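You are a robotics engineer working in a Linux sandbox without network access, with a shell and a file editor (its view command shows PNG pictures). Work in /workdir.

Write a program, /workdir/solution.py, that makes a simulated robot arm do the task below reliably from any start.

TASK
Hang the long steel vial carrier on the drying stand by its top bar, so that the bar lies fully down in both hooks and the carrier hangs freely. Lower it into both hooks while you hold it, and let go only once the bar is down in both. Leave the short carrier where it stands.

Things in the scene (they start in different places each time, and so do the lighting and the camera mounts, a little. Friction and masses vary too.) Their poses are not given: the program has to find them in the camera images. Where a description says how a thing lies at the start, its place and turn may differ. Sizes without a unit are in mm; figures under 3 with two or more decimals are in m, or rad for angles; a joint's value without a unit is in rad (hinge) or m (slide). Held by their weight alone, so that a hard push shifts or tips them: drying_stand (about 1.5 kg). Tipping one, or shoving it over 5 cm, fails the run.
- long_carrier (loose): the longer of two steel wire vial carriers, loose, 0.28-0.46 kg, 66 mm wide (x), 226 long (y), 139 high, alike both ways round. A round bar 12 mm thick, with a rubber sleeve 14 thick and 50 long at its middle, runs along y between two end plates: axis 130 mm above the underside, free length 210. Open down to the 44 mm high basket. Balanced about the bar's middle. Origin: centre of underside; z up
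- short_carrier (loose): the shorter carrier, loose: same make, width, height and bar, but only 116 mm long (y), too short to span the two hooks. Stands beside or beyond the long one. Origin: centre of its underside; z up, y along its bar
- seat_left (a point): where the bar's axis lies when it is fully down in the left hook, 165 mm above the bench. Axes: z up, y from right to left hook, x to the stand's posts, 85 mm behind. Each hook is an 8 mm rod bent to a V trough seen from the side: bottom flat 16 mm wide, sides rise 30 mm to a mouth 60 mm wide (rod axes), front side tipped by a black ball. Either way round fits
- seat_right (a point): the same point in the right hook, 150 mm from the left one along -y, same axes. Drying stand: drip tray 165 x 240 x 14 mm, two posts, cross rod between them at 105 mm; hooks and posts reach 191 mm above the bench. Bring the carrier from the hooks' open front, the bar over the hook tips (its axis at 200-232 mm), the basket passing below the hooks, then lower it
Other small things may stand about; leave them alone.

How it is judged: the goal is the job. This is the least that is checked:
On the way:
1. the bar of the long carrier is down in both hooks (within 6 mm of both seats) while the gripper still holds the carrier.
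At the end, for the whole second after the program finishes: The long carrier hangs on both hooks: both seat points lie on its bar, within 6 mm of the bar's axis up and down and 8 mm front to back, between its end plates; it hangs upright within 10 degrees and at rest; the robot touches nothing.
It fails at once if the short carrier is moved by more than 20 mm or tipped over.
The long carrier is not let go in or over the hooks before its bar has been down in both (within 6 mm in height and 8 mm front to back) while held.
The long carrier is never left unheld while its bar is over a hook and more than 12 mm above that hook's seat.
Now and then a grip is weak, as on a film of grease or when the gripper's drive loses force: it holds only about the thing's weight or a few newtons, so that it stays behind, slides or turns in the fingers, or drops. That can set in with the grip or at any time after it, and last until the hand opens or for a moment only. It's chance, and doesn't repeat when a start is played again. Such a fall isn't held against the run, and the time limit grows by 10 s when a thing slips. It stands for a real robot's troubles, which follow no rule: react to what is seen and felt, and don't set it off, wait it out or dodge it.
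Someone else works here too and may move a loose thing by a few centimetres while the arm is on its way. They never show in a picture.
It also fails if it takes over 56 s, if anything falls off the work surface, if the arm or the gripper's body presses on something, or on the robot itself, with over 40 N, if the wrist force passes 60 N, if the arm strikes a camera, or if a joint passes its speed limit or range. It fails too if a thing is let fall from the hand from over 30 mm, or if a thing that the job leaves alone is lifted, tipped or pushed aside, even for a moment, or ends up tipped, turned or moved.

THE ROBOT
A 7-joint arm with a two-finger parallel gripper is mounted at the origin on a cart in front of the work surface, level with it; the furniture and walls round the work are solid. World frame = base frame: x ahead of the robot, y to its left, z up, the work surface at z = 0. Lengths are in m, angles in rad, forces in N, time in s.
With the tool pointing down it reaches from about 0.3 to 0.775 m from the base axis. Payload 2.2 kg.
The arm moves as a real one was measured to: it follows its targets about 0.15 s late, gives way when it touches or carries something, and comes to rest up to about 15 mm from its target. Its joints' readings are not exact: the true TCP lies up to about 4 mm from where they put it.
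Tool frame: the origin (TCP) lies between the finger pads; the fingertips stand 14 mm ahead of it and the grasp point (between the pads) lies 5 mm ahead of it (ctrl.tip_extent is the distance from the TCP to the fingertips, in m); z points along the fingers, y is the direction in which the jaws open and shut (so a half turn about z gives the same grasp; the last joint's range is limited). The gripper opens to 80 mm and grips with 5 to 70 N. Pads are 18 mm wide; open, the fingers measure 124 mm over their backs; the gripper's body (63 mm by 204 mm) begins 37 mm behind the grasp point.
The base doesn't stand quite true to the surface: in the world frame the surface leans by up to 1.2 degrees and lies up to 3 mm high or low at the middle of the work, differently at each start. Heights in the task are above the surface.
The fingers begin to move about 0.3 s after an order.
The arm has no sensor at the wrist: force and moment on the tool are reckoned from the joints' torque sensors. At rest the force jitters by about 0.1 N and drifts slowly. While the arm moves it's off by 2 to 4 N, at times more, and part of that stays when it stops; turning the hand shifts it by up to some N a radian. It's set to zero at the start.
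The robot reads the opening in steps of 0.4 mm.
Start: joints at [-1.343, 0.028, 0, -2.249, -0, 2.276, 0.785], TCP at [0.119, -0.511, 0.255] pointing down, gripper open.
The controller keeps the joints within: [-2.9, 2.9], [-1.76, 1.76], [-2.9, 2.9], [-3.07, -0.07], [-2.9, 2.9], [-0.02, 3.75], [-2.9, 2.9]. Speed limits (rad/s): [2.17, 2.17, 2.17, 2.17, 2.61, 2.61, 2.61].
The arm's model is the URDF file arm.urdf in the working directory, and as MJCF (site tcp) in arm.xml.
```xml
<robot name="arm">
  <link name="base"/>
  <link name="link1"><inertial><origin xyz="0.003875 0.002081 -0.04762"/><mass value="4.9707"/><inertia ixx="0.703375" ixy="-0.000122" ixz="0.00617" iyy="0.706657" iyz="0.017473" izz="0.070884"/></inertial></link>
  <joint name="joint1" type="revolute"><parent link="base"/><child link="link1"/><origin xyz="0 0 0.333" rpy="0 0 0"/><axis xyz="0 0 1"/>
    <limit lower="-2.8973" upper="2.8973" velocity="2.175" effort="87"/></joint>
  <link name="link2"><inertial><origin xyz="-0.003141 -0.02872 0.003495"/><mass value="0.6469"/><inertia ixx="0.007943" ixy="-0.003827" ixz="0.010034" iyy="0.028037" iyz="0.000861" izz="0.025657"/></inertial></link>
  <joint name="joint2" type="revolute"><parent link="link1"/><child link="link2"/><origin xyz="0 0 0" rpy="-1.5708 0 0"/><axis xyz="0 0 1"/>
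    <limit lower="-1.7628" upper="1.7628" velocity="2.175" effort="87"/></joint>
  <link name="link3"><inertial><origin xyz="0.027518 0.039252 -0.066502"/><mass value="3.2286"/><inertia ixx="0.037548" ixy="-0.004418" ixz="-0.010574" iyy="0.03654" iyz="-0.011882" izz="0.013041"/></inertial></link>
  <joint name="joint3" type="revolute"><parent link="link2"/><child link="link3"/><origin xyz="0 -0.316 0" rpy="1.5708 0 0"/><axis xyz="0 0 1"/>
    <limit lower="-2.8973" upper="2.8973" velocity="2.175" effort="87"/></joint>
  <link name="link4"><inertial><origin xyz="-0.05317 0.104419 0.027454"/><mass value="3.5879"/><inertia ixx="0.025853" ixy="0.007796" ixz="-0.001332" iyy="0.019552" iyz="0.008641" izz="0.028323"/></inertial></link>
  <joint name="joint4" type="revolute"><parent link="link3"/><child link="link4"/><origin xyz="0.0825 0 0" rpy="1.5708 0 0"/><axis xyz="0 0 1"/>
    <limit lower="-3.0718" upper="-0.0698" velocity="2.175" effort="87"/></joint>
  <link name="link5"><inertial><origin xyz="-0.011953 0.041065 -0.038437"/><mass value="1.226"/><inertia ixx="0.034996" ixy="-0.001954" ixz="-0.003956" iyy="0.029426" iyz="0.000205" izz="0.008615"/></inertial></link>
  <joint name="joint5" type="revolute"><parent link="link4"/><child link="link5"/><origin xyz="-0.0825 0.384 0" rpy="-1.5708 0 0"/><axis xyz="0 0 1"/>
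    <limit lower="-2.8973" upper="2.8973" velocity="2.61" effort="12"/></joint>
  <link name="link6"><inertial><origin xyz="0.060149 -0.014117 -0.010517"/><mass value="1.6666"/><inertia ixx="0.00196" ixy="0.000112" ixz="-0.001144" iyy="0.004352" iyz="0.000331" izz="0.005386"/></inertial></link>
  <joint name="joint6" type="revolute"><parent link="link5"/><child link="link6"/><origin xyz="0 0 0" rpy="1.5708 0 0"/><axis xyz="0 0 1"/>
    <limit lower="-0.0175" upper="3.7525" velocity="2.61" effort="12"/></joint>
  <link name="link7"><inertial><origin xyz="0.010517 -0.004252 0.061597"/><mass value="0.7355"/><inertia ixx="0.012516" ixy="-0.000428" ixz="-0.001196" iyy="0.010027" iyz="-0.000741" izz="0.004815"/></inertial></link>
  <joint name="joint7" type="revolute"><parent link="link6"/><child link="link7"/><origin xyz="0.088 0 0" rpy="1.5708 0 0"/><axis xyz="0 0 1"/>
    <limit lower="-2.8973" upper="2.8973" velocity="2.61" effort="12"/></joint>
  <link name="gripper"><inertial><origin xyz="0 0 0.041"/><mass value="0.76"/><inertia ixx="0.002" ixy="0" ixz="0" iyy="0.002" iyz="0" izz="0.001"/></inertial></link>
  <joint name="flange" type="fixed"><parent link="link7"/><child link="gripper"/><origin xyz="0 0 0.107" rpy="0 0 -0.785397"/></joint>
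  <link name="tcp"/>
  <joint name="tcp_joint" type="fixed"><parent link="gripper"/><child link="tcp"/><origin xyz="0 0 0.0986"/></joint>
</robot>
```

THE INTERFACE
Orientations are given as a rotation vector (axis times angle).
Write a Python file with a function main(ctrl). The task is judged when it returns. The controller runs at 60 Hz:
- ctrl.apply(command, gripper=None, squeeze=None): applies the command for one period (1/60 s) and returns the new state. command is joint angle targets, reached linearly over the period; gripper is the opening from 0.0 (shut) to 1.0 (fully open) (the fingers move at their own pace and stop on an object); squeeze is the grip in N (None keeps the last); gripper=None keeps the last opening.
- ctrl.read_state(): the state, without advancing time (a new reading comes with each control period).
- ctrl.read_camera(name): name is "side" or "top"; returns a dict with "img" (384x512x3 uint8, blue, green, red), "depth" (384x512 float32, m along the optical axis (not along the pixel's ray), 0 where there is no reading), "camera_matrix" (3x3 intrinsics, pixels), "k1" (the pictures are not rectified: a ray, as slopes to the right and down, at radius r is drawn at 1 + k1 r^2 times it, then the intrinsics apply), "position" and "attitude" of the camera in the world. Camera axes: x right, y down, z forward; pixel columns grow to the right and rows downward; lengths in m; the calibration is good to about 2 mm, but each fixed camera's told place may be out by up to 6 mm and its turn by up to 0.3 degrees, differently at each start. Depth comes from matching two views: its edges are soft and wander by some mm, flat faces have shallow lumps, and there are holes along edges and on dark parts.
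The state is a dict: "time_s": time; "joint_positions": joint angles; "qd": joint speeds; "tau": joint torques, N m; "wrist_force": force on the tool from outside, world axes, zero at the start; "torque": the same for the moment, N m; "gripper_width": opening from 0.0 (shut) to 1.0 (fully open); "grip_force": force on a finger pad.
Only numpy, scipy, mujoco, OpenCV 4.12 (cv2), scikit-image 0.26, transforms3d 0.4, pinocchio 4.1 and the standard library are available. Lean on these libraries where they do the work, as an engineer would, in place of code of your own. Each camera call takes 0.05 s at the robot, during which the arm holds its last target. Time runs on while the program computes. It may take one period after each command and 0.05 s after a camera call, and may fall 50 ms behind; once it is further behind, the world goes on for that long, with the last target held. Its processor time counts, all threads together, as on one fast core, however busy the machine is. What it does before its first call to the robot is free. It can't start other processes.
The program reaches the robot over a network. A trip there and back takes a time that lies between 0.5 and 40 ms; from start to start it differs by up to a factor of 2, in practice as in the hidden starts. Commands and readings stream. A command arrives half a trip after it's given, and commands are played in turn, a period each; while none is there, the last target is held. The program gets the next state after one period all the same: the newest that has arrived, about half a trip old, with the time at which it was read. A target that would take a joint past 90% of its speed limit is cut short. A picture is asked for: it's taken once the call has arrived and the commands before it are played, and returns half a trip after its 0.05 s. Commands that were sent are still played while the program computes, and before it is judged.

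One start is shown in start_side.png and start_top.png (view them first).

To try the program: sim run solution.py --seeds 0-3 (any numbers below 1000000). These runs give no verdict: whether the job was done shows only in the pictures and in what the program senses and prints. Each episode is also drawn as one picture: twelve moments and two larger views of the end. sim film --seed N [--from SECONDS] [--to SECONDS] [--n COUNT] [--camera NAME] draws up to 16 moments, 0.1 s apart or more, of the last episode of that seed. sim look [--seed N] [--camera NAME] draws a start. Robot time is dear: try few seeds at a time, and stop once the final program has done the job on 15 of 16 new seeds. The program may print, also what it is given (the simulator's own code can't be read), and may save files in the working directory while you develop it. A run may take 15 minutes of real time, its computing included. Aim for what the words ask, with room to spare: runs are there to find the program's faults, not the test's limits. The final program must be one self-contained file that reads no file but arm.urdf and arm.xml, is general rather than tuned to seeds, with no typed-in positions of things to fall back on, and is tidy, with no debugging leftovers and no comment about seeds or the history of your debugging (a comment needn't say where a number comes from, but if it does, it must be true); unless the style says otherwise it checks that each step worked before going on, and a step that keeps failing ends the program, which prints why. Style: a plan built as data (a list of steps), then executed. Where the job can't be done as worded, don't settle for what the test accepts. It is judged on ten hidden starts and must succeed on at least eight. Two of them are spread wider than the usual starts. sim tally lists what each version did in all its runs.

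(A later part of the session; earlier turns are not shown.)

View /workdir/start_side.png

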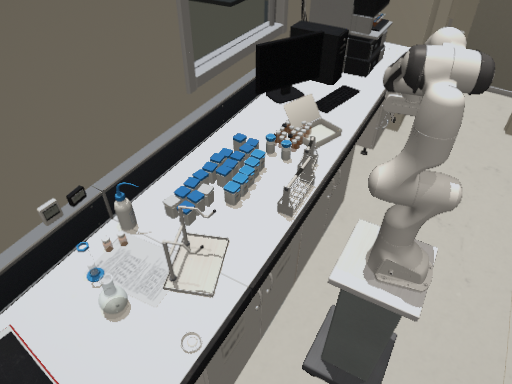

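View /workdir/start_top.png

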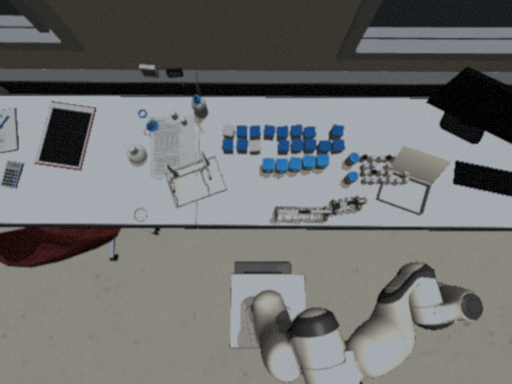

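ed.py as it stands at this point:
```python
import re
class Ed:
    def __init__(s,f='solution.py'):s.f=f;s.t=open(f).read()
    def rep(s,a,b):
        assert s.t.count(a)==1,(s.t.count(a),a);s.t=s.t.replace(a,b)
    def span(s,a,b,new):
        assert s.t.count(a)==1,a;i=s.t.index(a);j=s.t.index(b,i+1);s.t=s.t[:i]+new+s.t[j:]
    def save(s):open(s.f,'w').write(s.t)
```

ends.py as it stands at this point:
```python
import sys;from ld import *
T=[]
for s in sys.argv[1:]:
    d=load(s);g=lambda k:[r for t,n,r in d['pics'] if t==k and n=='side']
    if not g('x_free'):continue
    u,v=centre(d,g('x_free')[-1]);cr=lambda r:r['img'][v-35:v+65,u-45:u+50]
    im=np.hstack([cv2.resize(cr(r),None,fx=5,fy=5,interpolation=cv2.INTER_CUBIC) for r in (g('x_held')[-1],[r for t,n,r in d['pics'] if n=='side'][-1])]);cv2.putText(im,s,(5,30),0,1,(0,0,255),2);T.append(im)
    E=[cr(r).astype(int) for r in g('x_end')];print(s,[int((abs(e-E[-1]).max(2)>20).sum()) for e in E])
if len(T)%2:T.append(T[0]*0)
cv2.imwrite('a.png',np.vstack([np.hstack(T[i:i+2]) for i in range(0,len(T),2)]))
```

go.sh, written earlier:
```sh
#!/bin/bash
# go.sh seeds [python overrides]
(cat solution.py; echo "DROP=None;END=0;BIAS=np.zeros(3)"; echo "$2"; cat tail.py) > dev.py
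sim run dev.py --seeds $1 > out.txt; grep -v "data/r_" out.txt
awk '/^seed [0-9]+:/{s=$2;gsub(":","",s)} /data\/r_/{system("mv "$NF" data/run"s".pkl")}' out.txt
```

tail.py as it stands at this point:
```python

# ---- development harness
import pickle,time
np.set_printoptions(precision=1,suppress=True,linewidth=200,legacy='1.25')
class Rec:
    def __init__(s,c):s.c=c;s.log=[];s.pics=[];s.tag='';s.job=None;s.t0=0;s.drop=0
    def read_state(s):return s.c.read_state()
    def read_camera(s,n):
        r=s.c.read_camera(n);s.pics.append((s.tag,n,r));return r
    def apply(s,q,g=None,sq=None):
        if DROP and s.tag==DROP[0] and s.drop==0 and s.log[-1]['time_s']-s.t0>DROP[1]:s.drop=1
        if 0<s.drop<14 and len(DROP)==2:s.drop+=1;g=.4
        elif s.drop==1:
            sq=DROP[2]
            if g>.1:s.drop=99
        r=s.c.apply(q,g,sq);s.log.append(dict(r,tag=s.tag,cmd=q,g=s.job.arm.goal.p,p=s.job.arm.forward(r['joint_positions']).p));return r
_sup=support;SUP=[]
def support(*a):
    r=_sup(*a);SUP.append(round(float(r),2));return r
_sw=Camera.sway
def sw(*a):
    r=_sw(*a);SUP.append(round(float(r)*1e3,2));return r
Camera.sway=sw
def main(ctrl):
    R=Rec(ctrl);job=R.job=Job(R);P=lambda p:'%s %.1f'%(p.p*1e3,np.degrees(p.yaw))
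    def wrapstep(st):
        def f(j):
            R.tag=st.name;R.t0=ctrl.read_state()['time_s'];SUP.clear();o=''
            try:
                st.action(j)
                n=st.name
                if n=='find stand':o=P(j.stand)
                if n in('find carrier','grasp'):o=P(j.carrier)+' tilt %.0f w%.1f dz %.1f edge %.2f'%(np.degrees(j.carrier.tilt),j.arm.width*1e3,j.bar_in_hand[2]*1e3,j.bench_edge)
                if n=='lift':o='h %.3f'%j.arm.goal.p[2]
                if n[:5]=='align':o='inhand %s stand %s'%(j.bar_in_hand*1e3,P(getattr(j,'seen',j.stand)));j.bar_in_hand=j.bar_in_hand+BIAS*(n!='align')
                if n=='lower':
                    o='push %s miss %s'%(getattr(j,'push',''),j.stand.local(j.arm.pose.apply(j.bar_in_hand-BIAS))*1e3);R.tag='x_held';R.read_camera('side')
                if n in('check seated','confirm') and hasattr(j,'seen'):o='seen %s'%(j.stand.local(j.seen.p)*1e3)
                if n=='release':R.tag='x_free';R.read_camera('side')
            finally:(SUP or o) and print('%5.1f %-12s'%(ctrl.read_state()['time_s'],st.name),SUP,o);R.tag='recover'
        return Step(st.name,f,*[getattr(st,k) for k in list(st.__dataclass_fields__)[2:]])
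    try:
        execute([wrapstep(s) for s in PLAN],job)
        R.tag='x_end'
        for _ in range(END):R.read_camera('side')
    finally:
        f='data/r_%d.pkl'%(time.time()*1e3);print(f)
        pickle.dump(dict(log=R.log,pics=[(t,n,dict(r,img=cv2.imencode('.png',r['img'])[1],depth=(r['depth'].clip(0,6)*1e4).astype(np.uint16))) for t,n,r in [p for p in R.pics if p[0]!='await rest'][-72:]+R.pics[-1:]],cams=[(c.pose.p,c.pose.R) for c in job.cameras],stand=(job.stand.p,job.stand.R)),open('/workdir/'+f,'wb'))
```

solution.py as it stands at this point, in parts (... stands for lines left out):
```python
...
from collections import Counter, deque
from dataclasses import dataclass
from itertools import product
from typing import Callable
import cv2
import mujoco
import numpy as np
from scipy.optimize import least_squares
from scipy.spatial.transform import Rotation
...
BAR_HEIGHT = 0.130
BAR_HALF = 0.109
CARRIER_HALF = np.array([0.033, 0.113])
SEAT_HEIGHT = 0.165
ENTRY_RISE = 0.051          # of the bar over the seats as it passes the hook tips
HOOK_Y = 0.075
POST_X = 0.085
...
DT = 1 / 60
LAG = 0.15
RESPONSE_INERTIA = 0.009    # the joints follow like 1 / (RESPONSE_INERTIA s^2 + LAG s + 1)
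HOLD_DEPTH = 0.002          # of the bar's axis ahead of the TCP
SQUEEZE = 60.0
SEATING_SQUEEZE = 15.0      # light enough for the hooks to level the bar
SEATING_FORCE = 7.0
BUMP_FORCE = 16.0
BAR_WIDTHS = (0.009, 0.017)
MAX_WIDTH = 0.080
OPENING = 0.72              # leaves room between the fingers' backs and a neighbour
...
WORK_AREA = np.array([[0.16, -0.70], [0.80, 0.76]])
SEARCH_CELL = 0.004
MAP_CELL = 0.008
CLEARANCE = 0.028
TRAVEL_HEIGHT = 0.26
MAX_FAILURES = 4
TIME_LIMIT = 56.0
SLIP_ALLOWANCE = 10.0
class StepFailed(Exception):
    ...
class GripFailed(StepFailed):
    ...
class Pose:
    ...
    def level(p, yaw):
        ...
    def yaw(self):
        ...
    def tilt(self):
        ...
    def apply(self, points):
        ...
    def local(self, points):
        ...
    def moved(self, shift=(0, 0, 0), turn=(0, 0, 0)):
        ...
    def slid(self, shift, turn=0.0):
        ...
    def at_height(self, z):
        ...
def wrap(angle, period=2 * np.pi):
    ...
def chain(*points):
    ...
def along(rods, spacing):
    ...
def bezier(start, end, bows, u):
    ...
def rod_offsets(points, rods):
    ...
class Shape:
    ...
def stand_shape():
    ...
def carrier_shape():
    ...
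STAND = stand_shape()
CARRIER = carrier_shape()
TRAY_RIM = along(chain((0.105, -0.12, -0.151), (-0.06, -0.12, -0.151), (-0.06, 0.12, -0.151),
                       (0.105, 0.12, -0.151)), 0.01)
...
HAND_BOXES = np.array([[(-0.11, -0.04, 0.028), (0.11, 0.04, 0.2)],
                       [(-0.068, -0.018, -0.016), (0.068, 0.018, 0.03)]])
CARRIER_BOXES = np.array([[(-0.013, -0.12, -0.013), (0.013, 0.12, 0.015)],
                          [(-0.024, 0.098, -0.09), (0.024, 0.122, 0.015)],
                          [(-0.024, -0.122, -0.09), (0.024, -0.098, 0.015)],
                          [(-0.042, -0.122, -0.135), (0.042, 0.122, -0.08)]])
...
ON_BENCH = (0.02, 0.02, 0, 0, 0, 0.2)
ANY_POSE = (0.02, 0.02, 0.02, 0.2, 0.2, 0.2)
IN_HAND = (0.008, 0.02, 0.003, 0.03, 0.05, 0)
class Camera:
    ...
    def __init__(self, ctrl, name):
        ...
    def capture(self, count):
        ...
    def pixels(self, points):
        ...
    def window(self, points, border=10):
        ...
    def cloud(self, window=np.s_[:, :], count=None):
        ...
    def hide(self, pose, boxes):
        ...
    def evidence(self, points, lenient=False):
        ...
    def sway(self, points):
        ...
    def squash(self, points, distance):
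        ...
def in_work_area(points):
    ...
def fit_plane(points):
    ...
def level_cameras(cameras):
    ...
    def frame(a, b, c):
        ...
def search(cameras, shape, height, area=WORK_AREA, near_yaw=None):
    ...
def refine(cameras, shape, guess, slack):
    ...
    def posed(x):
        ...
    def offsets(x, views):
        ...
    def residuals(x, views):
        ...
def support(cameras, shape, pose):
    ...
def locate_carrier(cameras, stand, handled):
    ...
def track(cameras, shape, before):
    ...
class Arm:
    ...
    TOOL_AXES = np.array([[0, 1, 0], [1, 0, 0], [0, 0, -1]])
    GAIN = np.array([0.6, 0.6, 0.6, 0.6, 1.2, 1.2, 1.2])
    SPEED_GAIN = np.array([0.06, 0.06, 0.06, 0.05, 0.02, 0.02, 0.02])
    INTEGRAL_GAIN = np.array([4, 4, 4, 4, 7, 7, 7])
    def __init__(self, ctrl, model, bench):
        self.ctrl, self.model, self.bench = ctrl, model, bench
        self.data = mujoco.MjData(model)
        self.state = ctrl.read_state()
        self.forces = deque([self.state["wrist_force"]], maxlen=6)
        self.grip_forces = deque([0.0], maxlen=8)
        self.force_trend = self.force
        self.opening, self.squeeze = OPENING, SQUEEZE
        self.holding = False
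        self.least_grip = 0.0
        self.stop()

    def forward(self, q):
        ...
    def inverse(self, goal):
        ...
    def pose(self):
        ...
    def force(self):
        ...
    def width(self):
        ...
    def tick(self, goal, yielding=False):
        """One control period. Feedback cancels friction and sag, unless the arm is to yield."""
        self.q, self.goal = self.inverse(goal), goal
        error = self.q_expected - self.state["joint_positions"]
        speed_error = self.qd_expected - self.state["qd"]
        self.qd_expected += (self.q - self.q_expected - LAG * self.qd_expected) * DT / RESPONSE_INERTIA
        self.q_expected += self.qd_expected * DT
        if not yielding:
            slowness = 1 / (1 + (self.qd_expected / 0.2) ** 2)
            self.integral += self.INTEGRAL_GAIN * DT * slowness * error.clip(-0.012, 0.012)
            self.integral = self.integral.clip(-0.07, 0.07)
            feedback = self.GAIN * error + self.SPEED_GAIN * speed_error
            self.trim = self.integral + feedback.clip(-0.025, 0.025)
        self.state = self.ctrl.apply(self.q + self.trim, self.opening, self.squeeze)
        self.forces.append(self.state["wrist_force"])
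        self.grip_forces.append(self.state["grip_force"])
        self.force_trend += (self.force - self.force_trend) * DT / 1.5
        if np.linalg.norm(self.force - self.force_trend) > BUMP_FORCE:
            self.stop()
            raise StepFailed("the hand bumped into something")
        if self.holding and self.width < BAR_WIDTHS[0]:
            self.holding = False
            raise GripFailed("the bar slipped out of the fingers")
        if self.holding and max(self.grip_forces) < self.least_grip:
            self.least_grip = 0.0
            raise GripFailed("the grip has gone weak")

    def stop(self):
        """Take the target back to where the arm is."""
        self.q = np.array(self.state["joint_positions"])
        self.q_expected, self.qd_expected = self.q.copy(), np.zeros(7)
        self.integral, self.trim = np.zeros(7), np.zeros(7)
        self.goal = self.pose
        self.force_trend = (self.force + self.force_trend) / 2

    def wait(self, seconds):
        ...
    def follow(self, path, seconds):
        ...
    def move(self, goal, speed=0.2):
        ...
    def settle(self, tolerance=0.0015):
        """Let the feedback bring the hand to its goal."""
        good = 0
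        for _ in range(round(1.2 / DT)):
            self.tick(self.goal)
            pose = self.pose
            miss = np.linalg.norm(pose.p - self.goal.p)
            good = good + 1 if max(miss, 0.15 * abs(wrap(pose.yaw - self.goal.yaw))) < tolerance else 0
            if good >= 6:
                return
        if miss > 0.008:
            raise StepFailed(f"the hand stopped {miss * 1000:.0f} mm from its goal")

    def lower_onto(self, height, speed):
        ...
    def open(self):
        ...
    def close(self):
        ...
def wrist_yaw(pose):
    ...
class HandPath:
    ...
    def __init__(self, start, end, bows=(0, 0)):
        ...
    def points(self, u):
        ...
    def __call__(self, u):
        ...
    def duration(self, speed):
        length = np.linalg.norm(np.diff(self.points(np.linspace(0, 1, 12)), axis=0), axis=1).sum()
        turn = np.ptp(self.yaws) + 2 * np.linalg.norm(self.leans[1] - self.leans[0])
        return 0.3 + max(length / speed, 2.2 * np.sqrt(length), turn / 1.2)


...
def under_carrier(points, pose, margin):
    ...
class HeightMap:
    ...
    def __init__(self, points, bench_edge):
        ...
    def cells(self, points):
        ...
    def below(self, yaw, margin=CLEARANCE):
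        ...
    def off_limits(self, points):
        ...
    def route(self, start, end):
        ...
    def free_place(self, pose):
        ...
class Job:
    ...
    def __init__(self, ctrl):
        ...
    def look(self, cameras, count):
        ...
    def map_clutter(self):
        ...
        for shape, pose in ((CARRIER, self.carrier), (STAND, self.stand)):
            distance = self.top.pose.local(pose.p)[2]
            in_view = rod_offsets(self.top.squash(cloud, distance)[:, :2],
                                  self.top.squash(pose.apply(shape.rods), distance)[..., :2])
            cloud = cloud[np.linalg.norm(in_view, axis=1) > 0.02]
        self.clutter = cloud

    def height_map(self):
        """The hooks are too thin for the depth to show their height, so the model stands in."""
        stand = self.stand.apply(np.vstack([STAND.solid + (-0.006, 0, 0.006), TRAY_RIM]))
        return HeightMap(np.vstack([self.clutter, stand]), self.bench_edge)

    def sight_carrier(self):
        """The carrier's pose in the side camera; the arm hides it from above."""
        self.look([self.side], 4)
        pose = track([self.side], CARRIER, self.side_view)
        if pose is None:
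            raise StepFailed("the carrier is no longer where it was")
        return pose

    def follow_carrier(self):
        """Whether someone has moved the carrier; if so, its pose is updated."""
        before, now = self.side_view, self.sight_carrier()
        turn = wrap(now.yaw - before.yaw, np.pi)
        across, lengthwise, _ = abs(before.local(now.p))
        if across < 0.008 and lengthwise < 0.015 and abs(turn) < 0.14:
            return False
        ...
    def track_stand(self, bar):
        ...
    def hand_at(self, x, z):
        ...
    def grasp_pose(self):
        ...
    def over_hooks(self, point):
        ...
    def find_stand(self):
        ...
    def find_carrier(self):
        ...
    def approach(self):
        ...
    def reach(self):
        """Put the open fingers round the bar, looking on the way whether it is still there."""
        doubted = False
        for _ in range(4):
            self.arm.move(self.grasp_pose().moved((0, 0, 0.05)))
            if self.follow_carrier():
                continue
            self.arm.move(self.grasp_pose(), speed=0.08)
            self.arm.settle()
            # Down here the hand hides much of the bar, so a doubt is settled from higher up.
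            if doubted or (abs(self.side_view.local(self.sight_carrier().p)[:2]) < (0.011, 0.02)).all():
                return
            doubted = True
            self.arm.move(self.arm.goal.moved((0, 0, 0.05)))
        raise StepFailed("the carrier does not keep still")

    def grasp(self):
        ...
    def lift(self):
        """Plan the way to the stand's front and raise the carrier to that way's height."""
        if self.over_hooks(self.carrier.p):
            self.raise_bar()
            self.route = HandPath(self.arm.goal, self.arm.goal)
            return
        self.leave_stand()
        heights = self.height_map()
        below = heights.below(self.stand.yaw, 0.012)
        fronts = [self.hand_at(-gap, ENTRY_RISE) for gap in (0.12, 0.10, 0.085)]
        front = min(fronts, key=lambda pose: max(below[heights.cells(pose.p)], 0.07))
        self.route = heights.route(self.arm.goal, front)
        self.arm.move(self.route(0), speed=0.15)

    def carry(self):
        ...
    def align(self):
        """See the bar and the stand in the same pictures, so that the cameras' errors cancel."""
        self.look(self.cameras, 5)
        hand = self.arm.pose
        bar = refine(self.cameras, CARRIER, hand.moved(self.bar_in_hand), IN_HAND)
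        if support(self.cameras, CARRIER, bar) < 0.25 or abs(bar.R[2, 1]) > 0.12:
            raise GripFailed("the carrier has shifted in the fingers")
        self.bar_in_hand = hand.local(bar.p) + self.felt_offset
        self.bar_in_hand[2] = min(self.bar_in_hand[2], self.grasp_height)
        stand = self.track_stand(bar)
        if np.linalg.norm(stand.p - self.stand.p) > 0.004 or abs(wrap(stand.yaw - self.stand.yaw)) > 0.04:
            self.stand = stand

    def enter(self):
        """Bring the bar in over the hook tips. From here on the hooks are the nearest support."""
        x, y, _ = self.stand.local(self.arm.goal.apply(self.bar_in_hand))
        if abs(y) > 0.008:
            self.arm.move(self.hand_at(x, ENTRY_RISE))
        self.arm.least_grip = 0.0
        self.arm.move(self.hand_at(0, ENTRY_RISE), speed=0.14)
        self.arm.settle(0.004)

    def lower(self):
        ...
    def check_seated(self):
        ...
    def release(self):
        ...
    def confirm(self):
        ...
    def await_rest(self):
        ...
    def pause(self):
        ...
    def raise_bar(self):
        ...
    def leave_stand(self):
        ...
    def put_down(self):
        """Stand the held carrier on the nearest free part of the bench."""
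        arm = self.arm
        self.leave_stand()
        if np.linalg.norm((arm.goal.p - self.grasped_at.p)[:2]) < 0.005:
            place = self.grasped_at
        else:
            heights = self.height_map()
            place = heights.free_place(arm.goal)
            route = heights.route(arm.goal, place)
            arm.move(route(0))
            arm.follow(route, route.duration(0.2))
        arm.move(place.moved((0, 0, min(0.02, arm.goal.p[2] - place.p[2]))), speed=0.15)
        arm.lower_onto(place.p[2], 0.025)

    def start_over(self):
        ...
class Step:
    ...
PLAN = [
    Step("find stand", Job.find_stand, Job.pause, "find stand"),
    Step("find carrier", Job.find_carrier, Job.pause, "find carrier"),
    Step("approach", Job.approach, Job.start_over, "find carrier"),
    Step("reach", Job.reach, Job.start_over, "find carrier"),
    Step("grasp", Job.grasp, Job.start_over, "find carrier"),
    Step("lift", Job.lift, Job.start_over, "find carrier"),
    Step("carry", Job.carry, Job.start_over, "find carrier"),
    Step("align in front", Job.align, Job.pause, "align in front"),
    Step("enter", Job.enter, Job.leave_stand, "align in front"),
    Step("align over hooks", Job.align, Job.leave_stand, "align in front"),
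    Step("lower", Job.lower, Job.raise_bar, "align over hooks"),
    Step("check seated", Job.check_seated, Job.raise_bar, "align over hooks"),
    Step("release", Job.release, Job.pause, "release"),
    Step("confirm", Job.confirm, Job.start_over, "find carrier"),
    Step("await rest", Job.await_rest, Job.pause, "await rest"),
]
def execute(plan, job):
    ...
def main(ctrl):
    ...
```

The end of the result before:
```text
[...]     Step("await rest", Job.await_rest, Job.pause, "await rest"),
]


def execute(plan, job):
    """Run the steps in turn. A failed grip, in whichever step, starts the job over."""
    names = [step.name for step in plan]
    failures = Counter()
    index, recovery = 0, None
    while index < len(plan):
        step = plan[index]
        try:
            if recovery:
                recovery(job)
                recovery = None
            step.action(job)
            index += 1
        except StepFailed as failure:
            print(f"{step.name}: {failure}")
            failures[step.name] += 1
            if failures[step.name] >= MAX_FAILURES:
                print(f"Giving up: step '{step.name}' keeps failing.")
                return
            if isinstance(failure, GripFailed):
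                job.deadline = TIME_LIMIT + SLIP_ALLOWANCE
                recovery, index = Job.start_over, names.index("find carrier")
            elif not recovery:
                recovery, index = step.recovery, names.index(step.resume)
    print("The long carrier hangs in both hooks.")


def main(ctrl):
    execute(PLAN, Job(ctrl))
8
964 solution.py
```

```bash
cd /workdir; python3 - <<'E'
from ed import Ed
e=Ed()
e.span("    def height_map","    def sight_carrier",'''    def height_map(self):
        """The clutter, and the stand's model with some room for its being moved meanwhile."""
        outline = np.vstack([STAND.solid + (0, 0, 0.006), TRAY_RIM])
        stand = [self.stand.apply(outline + shift)
                 for shift in ((0, 0, 0), (-0.016, -0.02, 0), (-0.016, 0.02, 0))]
        return HeightMap(np.vstack([self.clutter, *stand]), self.bench_edge)

    def front_pose(self):
        """The hand in front of the hooks, nearer to them if something tall stands in the way."""
        heights = self.height_map()
        below = heights.below(self.stand.yaw, 0.012)
        poses = [self.hand_at(-gap, ENTRY_RISE) for gap in (0.12, 0.10, 0.085)]
        return min(poses, key=lambda pose: max(below[heights.cells(pose.p)], 0.07))

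''')
e.span("        heights = self.height_map()\n        below = heights.below(self.stand.yaw, 0.012)\n        fronts","        self.arm.move(self.route(0)","        self.route = self.height_map().route(self.arm.goal, self.front_pose())\n")
e.rep('''        x, y, _ = self.stand.local(self.arm.goal.apply(self.bar_in_hand))
        if abs(y) > 0.008:
            self.arm.move(self.hand_at(x, ENTRY_RISE))''','''        if abs(self.stand.local(self.arm.goal.apply(self.bar_in_hand))[1]) > 0.008:
            self.arm.move(self.front_pose())''')
e.rep("        turn = np.ptp(self.yaws) + 2 * np.linalg.norm(self.leans[1] - self.leans[0])\n",'''        bearings = [np.arctan2(y, x) for x, y, _ in self.ends]
        turn = max(np.ptp(self.yaws), np.ptp(self.yaws - bearings))
        turn += 2 * np.linalg.norm(self.leans[1] - self.leans[0])
''')
e.rep("        self.qd_expected += (self.q - self.q_expected - LAG * self.qd_expected) * DT / RESPONSE_INERTIA\n","        pull = self.q - self.q_expected - LAG * self.qd_expected\n        self.qd_expected += pull * DT / RESPONSE_INERTIA\n")
e.rep("            good = good + 1 if max(miss, 0.15 * abs(wrap(pose.yaw - self.goal.yaw))) < tolerance else 0\n","            skew = 2 * HOOK_Y * abs(wrap(pose.yaw - self.goal.yaw))\n            good = good + 1 if max(miss, skew) < tolerance else 0\n")
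e.rep("            if doubted or (abs(self.side_view.local(self.sight_carrier().p)[:2]) < (0.011, 0.02)).all():\n","            across, lengthwise, _ = abs(self.side_view.local(self.sight_carrier().p))\n            if doubted or (across < 0.011 and lengthwise < 0.02):\n")
e.rep("        if np.linalg.norm(stand.p - self.stand.p) > 0.004 or abs(wrap(stand.yaw - self.stand.yaw)) > 0.04:\n","        shift, turn = np.linalg.norm(stand.p - self.stand.p), wrap(stand.yaw - self.stand.yaw)\n        if shift > 0.004 or abs(turn) > 0.04:\n")
e.rep("    def stop(self):\n        \"\"\"Take the target back to where the arm is.","    def stop(self):\n        \"\"\"Put the target where the arm is, and start the feedback afresh.")
e.rep("        self.least_grip = 0.0\n        self.stop()","        self.least_grip = 0.0           # a held bar gripped more weakly than this is a failure\n        self.stop()")
e.save()
e=Ed('tail.py');e.rep("for t,n,r in [p for","for t,n,r in R.pics[:2]+[p for");e.rep("[-72:]","[-68:]");e.save()
E
awk 'length>100' solution.py; ./go.sh 102 | grep -vE "approach|find stand|drawn";./go.sh 104-108 | grep -vE "approach|find stand|drawn"; python3 ends.py 102 104 105 106 107 108
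```

View /workdir/a.png

```text
        greys = np.array([cv2.GaussianBlur(image[window].mean(2), (0, 0), 1) for image in self.images])
        return [rod_offsets(seen, camera.squash(rods, distance)) for camera, distance, seen in views]
                 seen[(np.linalg.norm(off[:, :2], axis=1) < gate) & (abs(off[:, 2] - 0.002) < 0.008)])
        """The level path that carries lowest, clear of everything and, if it can, over the bench."""
seed 102: ran (32.15 s, 1.72 s of it while the program computed)
  peaks (forces smoothed over 0.04 s; joint_speed as a share of its limit): {'wrist_N': 5.12, 'joint_speed': 0.51}; upsets: ['drying_stand was moved 26 mm at 16.6 s']
  printed:
      2.6 find carrier [1.0, 1.0] [ 560.  -307.8  130. ] 52.2 tilt 0 w57.5 dz 0.0 edge 0.36
      9.2 reach        [1.0, 1.0, 0.9, 0.9] 
     10.2 grasp        [] [ 560.  -307.8  130. ] 52.2 tilt 0 w12.8 dz 1.2 edge 0.36
     11.9 lift         [] h 0.349
     17.8 align in front [0.99, 0.87, 0.87] inhand [ 0.7 -2.3  1.2] stand [424.7 377.8 165. ] 0.6
     21.1 align over hooks [0.98, 0.9, 0.9] inhand [1.5 0.5 1.1] stand [424.7 377.8 165. ] 0.6
     24.7 lower        [] push [-2.1 -4.4 10. ] miss [-0.  -0.2  0.5]
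     25.4 check seated [0.88, 0.88] 
     28.1 confirm      [0.98] 
     30.3 await rest   [1.33, 0.78, 0.03] 
    The long carrier hangs in both hooks.
1 run
seed 104: ran (29.07 s, 2.02 s of it while the program computed)
  peaks (forces smoothed over 0.04 s; joint_speed as a share of its limit): {'wrist_N': 6.03, 'joint_speed': 0.35}
  printed:
      2.8 find carrier [1.0, 0.98] [ 449.3 -126.9  130. ] -16.1 tilt 0 w57.5 dz 0.0 edge 0.35
      9.1 reach        [1.0, 1.0, 1.0, 1.0] 
     10.1 grasp        [] [ 449.3 -126.9  130. ] -16.1 tilt 0 w12.8 dz 0.9 edge 0.35
     11.4 lift         [] h 0.287
     16.1 align in front [0.94, 0.85, 0.85] inhand [-4.3  8.5  0.9] stand [472.2 410.7 165. ] 22.6
     19.6 align over hooks [1.0, 0.87, 0.87] inhand [-5.   9.5  0.5] stand [472.2 410.7 165. ] 22.6
     22.8 lower        [] push [-2.2 -0.9 10.5] miss [ 0.6  0.1 -0.7]
     23.5 check seated [0.88, 0.88] 
     26.3 confirm      [0.96] 
     27.1 await rest   [0.04] 
    The long carrier hangs in both hooks.
seed 105: ran (31.07 s, 1.82 s of it while the program computed)
  peaks (forces smoothed over 0.04 s; joint_speed as a share of its limit): {'wrist_N': 5.61, 'joint_speed': 0.51}; upsets: ['drying_stand was moved 29 mm at 18.1 s']
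  printed:
      2.7 find carrier [1.0, 1.0] [ 479.3 -284.9  130. ] 52.5 tilt 0 w57.5 dz 0.0 edge 0.36
      9.4 reach        [1.0, 1.0, 0.96, 0.96] 
     10.4 grasp        [] [ 479.3 -284.9  130. ] 52.5 tilt 0 w12.8 dz 1.5 edge 0.36
     11.7 lift         [] h 0.292
     17.3 align in front [0.99, 0.77, 0.77] inhand [ 1.9 -2.8  1.2] stand [514.  417.6 165. ] -11.6
     19.9 align over hooks [0.96, 0.84, 0.84] inhand [2.2 0.1 1.1] stand [536.8 435.4 165. ] -11.3
     24.9 lower        [] push [-0.9 -2.4  9. ] miss [ 0.2  0.  -2.3]
     25.6 check seated [0.82, 0.84] 
     28.4 confirm      [1.0] 
     29.2 await rest   [0.23] 
    The long carrier hangs in both hooks.
seed 106: ran (27.52 s, 1.82 s of it while the program computed)
  peaks (forces smoothed over 0.04 s; joint_speed as a share of its limit): {'wrist_N': 6.76, 'joint_speed': 0.42}
  printed:
      2.5 find carrier [1.0, 1.0] [ 485.9 -227.1  130. ] -6.6 tilt 0 w57.5 dz 0.0 edge 0.36
      8.5 reach        [1.0, 1.0, 0.96, 0.96] 
      9.5 grasp        [] [ 485.9 -227.1  130. ] -6.6 tilt 0 w12.8 dz 0.5 edge 0.36
     10.9 lift         [] h 0.293
     15.5 align in front [0.84, 0.85, 0.85] inhand [0.1 3.2 0.5] stand [579.1 353.  165. ] 21.5
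     18.2 align over hooks [0.88, 0.96, 0.96] inhand [0.9 3.9 0.5] stand [579.1 353.  165. ] 21.5
     21.5 lower        [] push [-1.7 -0.4  9.2] miss [ 0.5  0.2 -0.6]
     22.1 check seated [0.94, 0.94] 
     24.9 confirm      [0.91] 
     25.6 await rest   [0.05] 
    The long carrier hangs in both hooks.
seed 107: ran (41.63 s, 1.87 s of it while the program computed)
  peaks (forces smoothed over 0.04 s; joint_speed as a share of its limit): {'wrist_N': 6.16, 'joint_speed': 0.38}
  printed:
      2.8 find carrier [0.99, 1.0] [ 493.9 -368.6  130. ] -58.1 tilt 0 w57.5 dz 0.0 edge 0.36
      7.9 reach        [0.67, 0.67, 0.52, 0.56] 
      8.9 grasp        [] [ 493.9 -368.6  130. ] -58.1 tilt 0 w12.8 dz 1.3 edge 0.36
    lift: the grip has gone weak
    find carrier: the bar slipped out of the fingers
     15.1 find carrier [-0.58, 1.0, 0.99] [ 493.1 -366.2  130. ] -57.5 tilt 0 w57.5 dz 1.3 edge 0.36
     20.1 reach        [0.77, 0.77, 0.73, 0.73] 
     21.1 grasp        [] [ 493.1 -366.2  130. ] -57.5 tilt 0 w12.8 dz 1.5 edge 0.36
     22.4 lift         [] h 0.288
     28.0 align in front [1.0, 0.86, 0.86] inhand [ 0.4 -6.6  0.7] stand [562.4 347.2 165. ] -2.7
     30.7 align over hooks [1.0, 0.85, 0.85] inhand [ 1.1 -3.8  0.6] stand [562.4 347.2 165. ] -2.7
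     34.7 lower        [] push [-2.5 -1.7  8.6] miss [ 0.1 -0.   0. ]
     35.4 check seated [0.78, 0.78] 
     38.2 confirm      [1.0] 
     39.8 await rest   [0.81, 0.19] 
    The long carrier hangs in both hooks.
seed 108: ran (31.23 s, 1.7 s of it while the program computed)
  peaks (forces smoothed over 0.04 s; joint_speed as a share of its limit): {'wrist_N': 5.02, 'joint_speed': 0.4}; upsets: ['drying_stand was moved 27 mm at 15.5 s']
  printed:
      2.8 find carrier [1.0, 1.0] [ 477.2 -352.3  130. ] -51.1 tilt 0 w57.5 dz 0.0 edge 0.36
      8.4 reach        [0.99, 0.99, 0.99, 0.99] 
      9.4 grasp        [] [ 477.2 -352.3  130. ] -51.1 tilt 0 w12.8 dz 0.7 edge 0.36
     11.2 lift         [] h 0.349
     16.8 align in front [0.93, 0.77, 0.77] inhand [ 2.7 -1.6  0.5] stand [537.5 325.1 165. ] -20.9
     20.2 align over hooks [0.9, 0.82, 0.79] inhand [ 1.9 -0.5  0.7] stand [537.5 325.1 165. ] -20.9
     24.2 lower        [] push [-2.  -4.3  9. ] miss [ 0.2  0.2 -0.9]
     24.9 check seated [0.86, 0.91] 
     27.8 confirm      [0.99] 
     29.4 await rest   [1.04, 0.26] 
    The long carrier hangs in both hooks.
5 run
102 []
104 []
105 []
106 []
107 []
108 []
```

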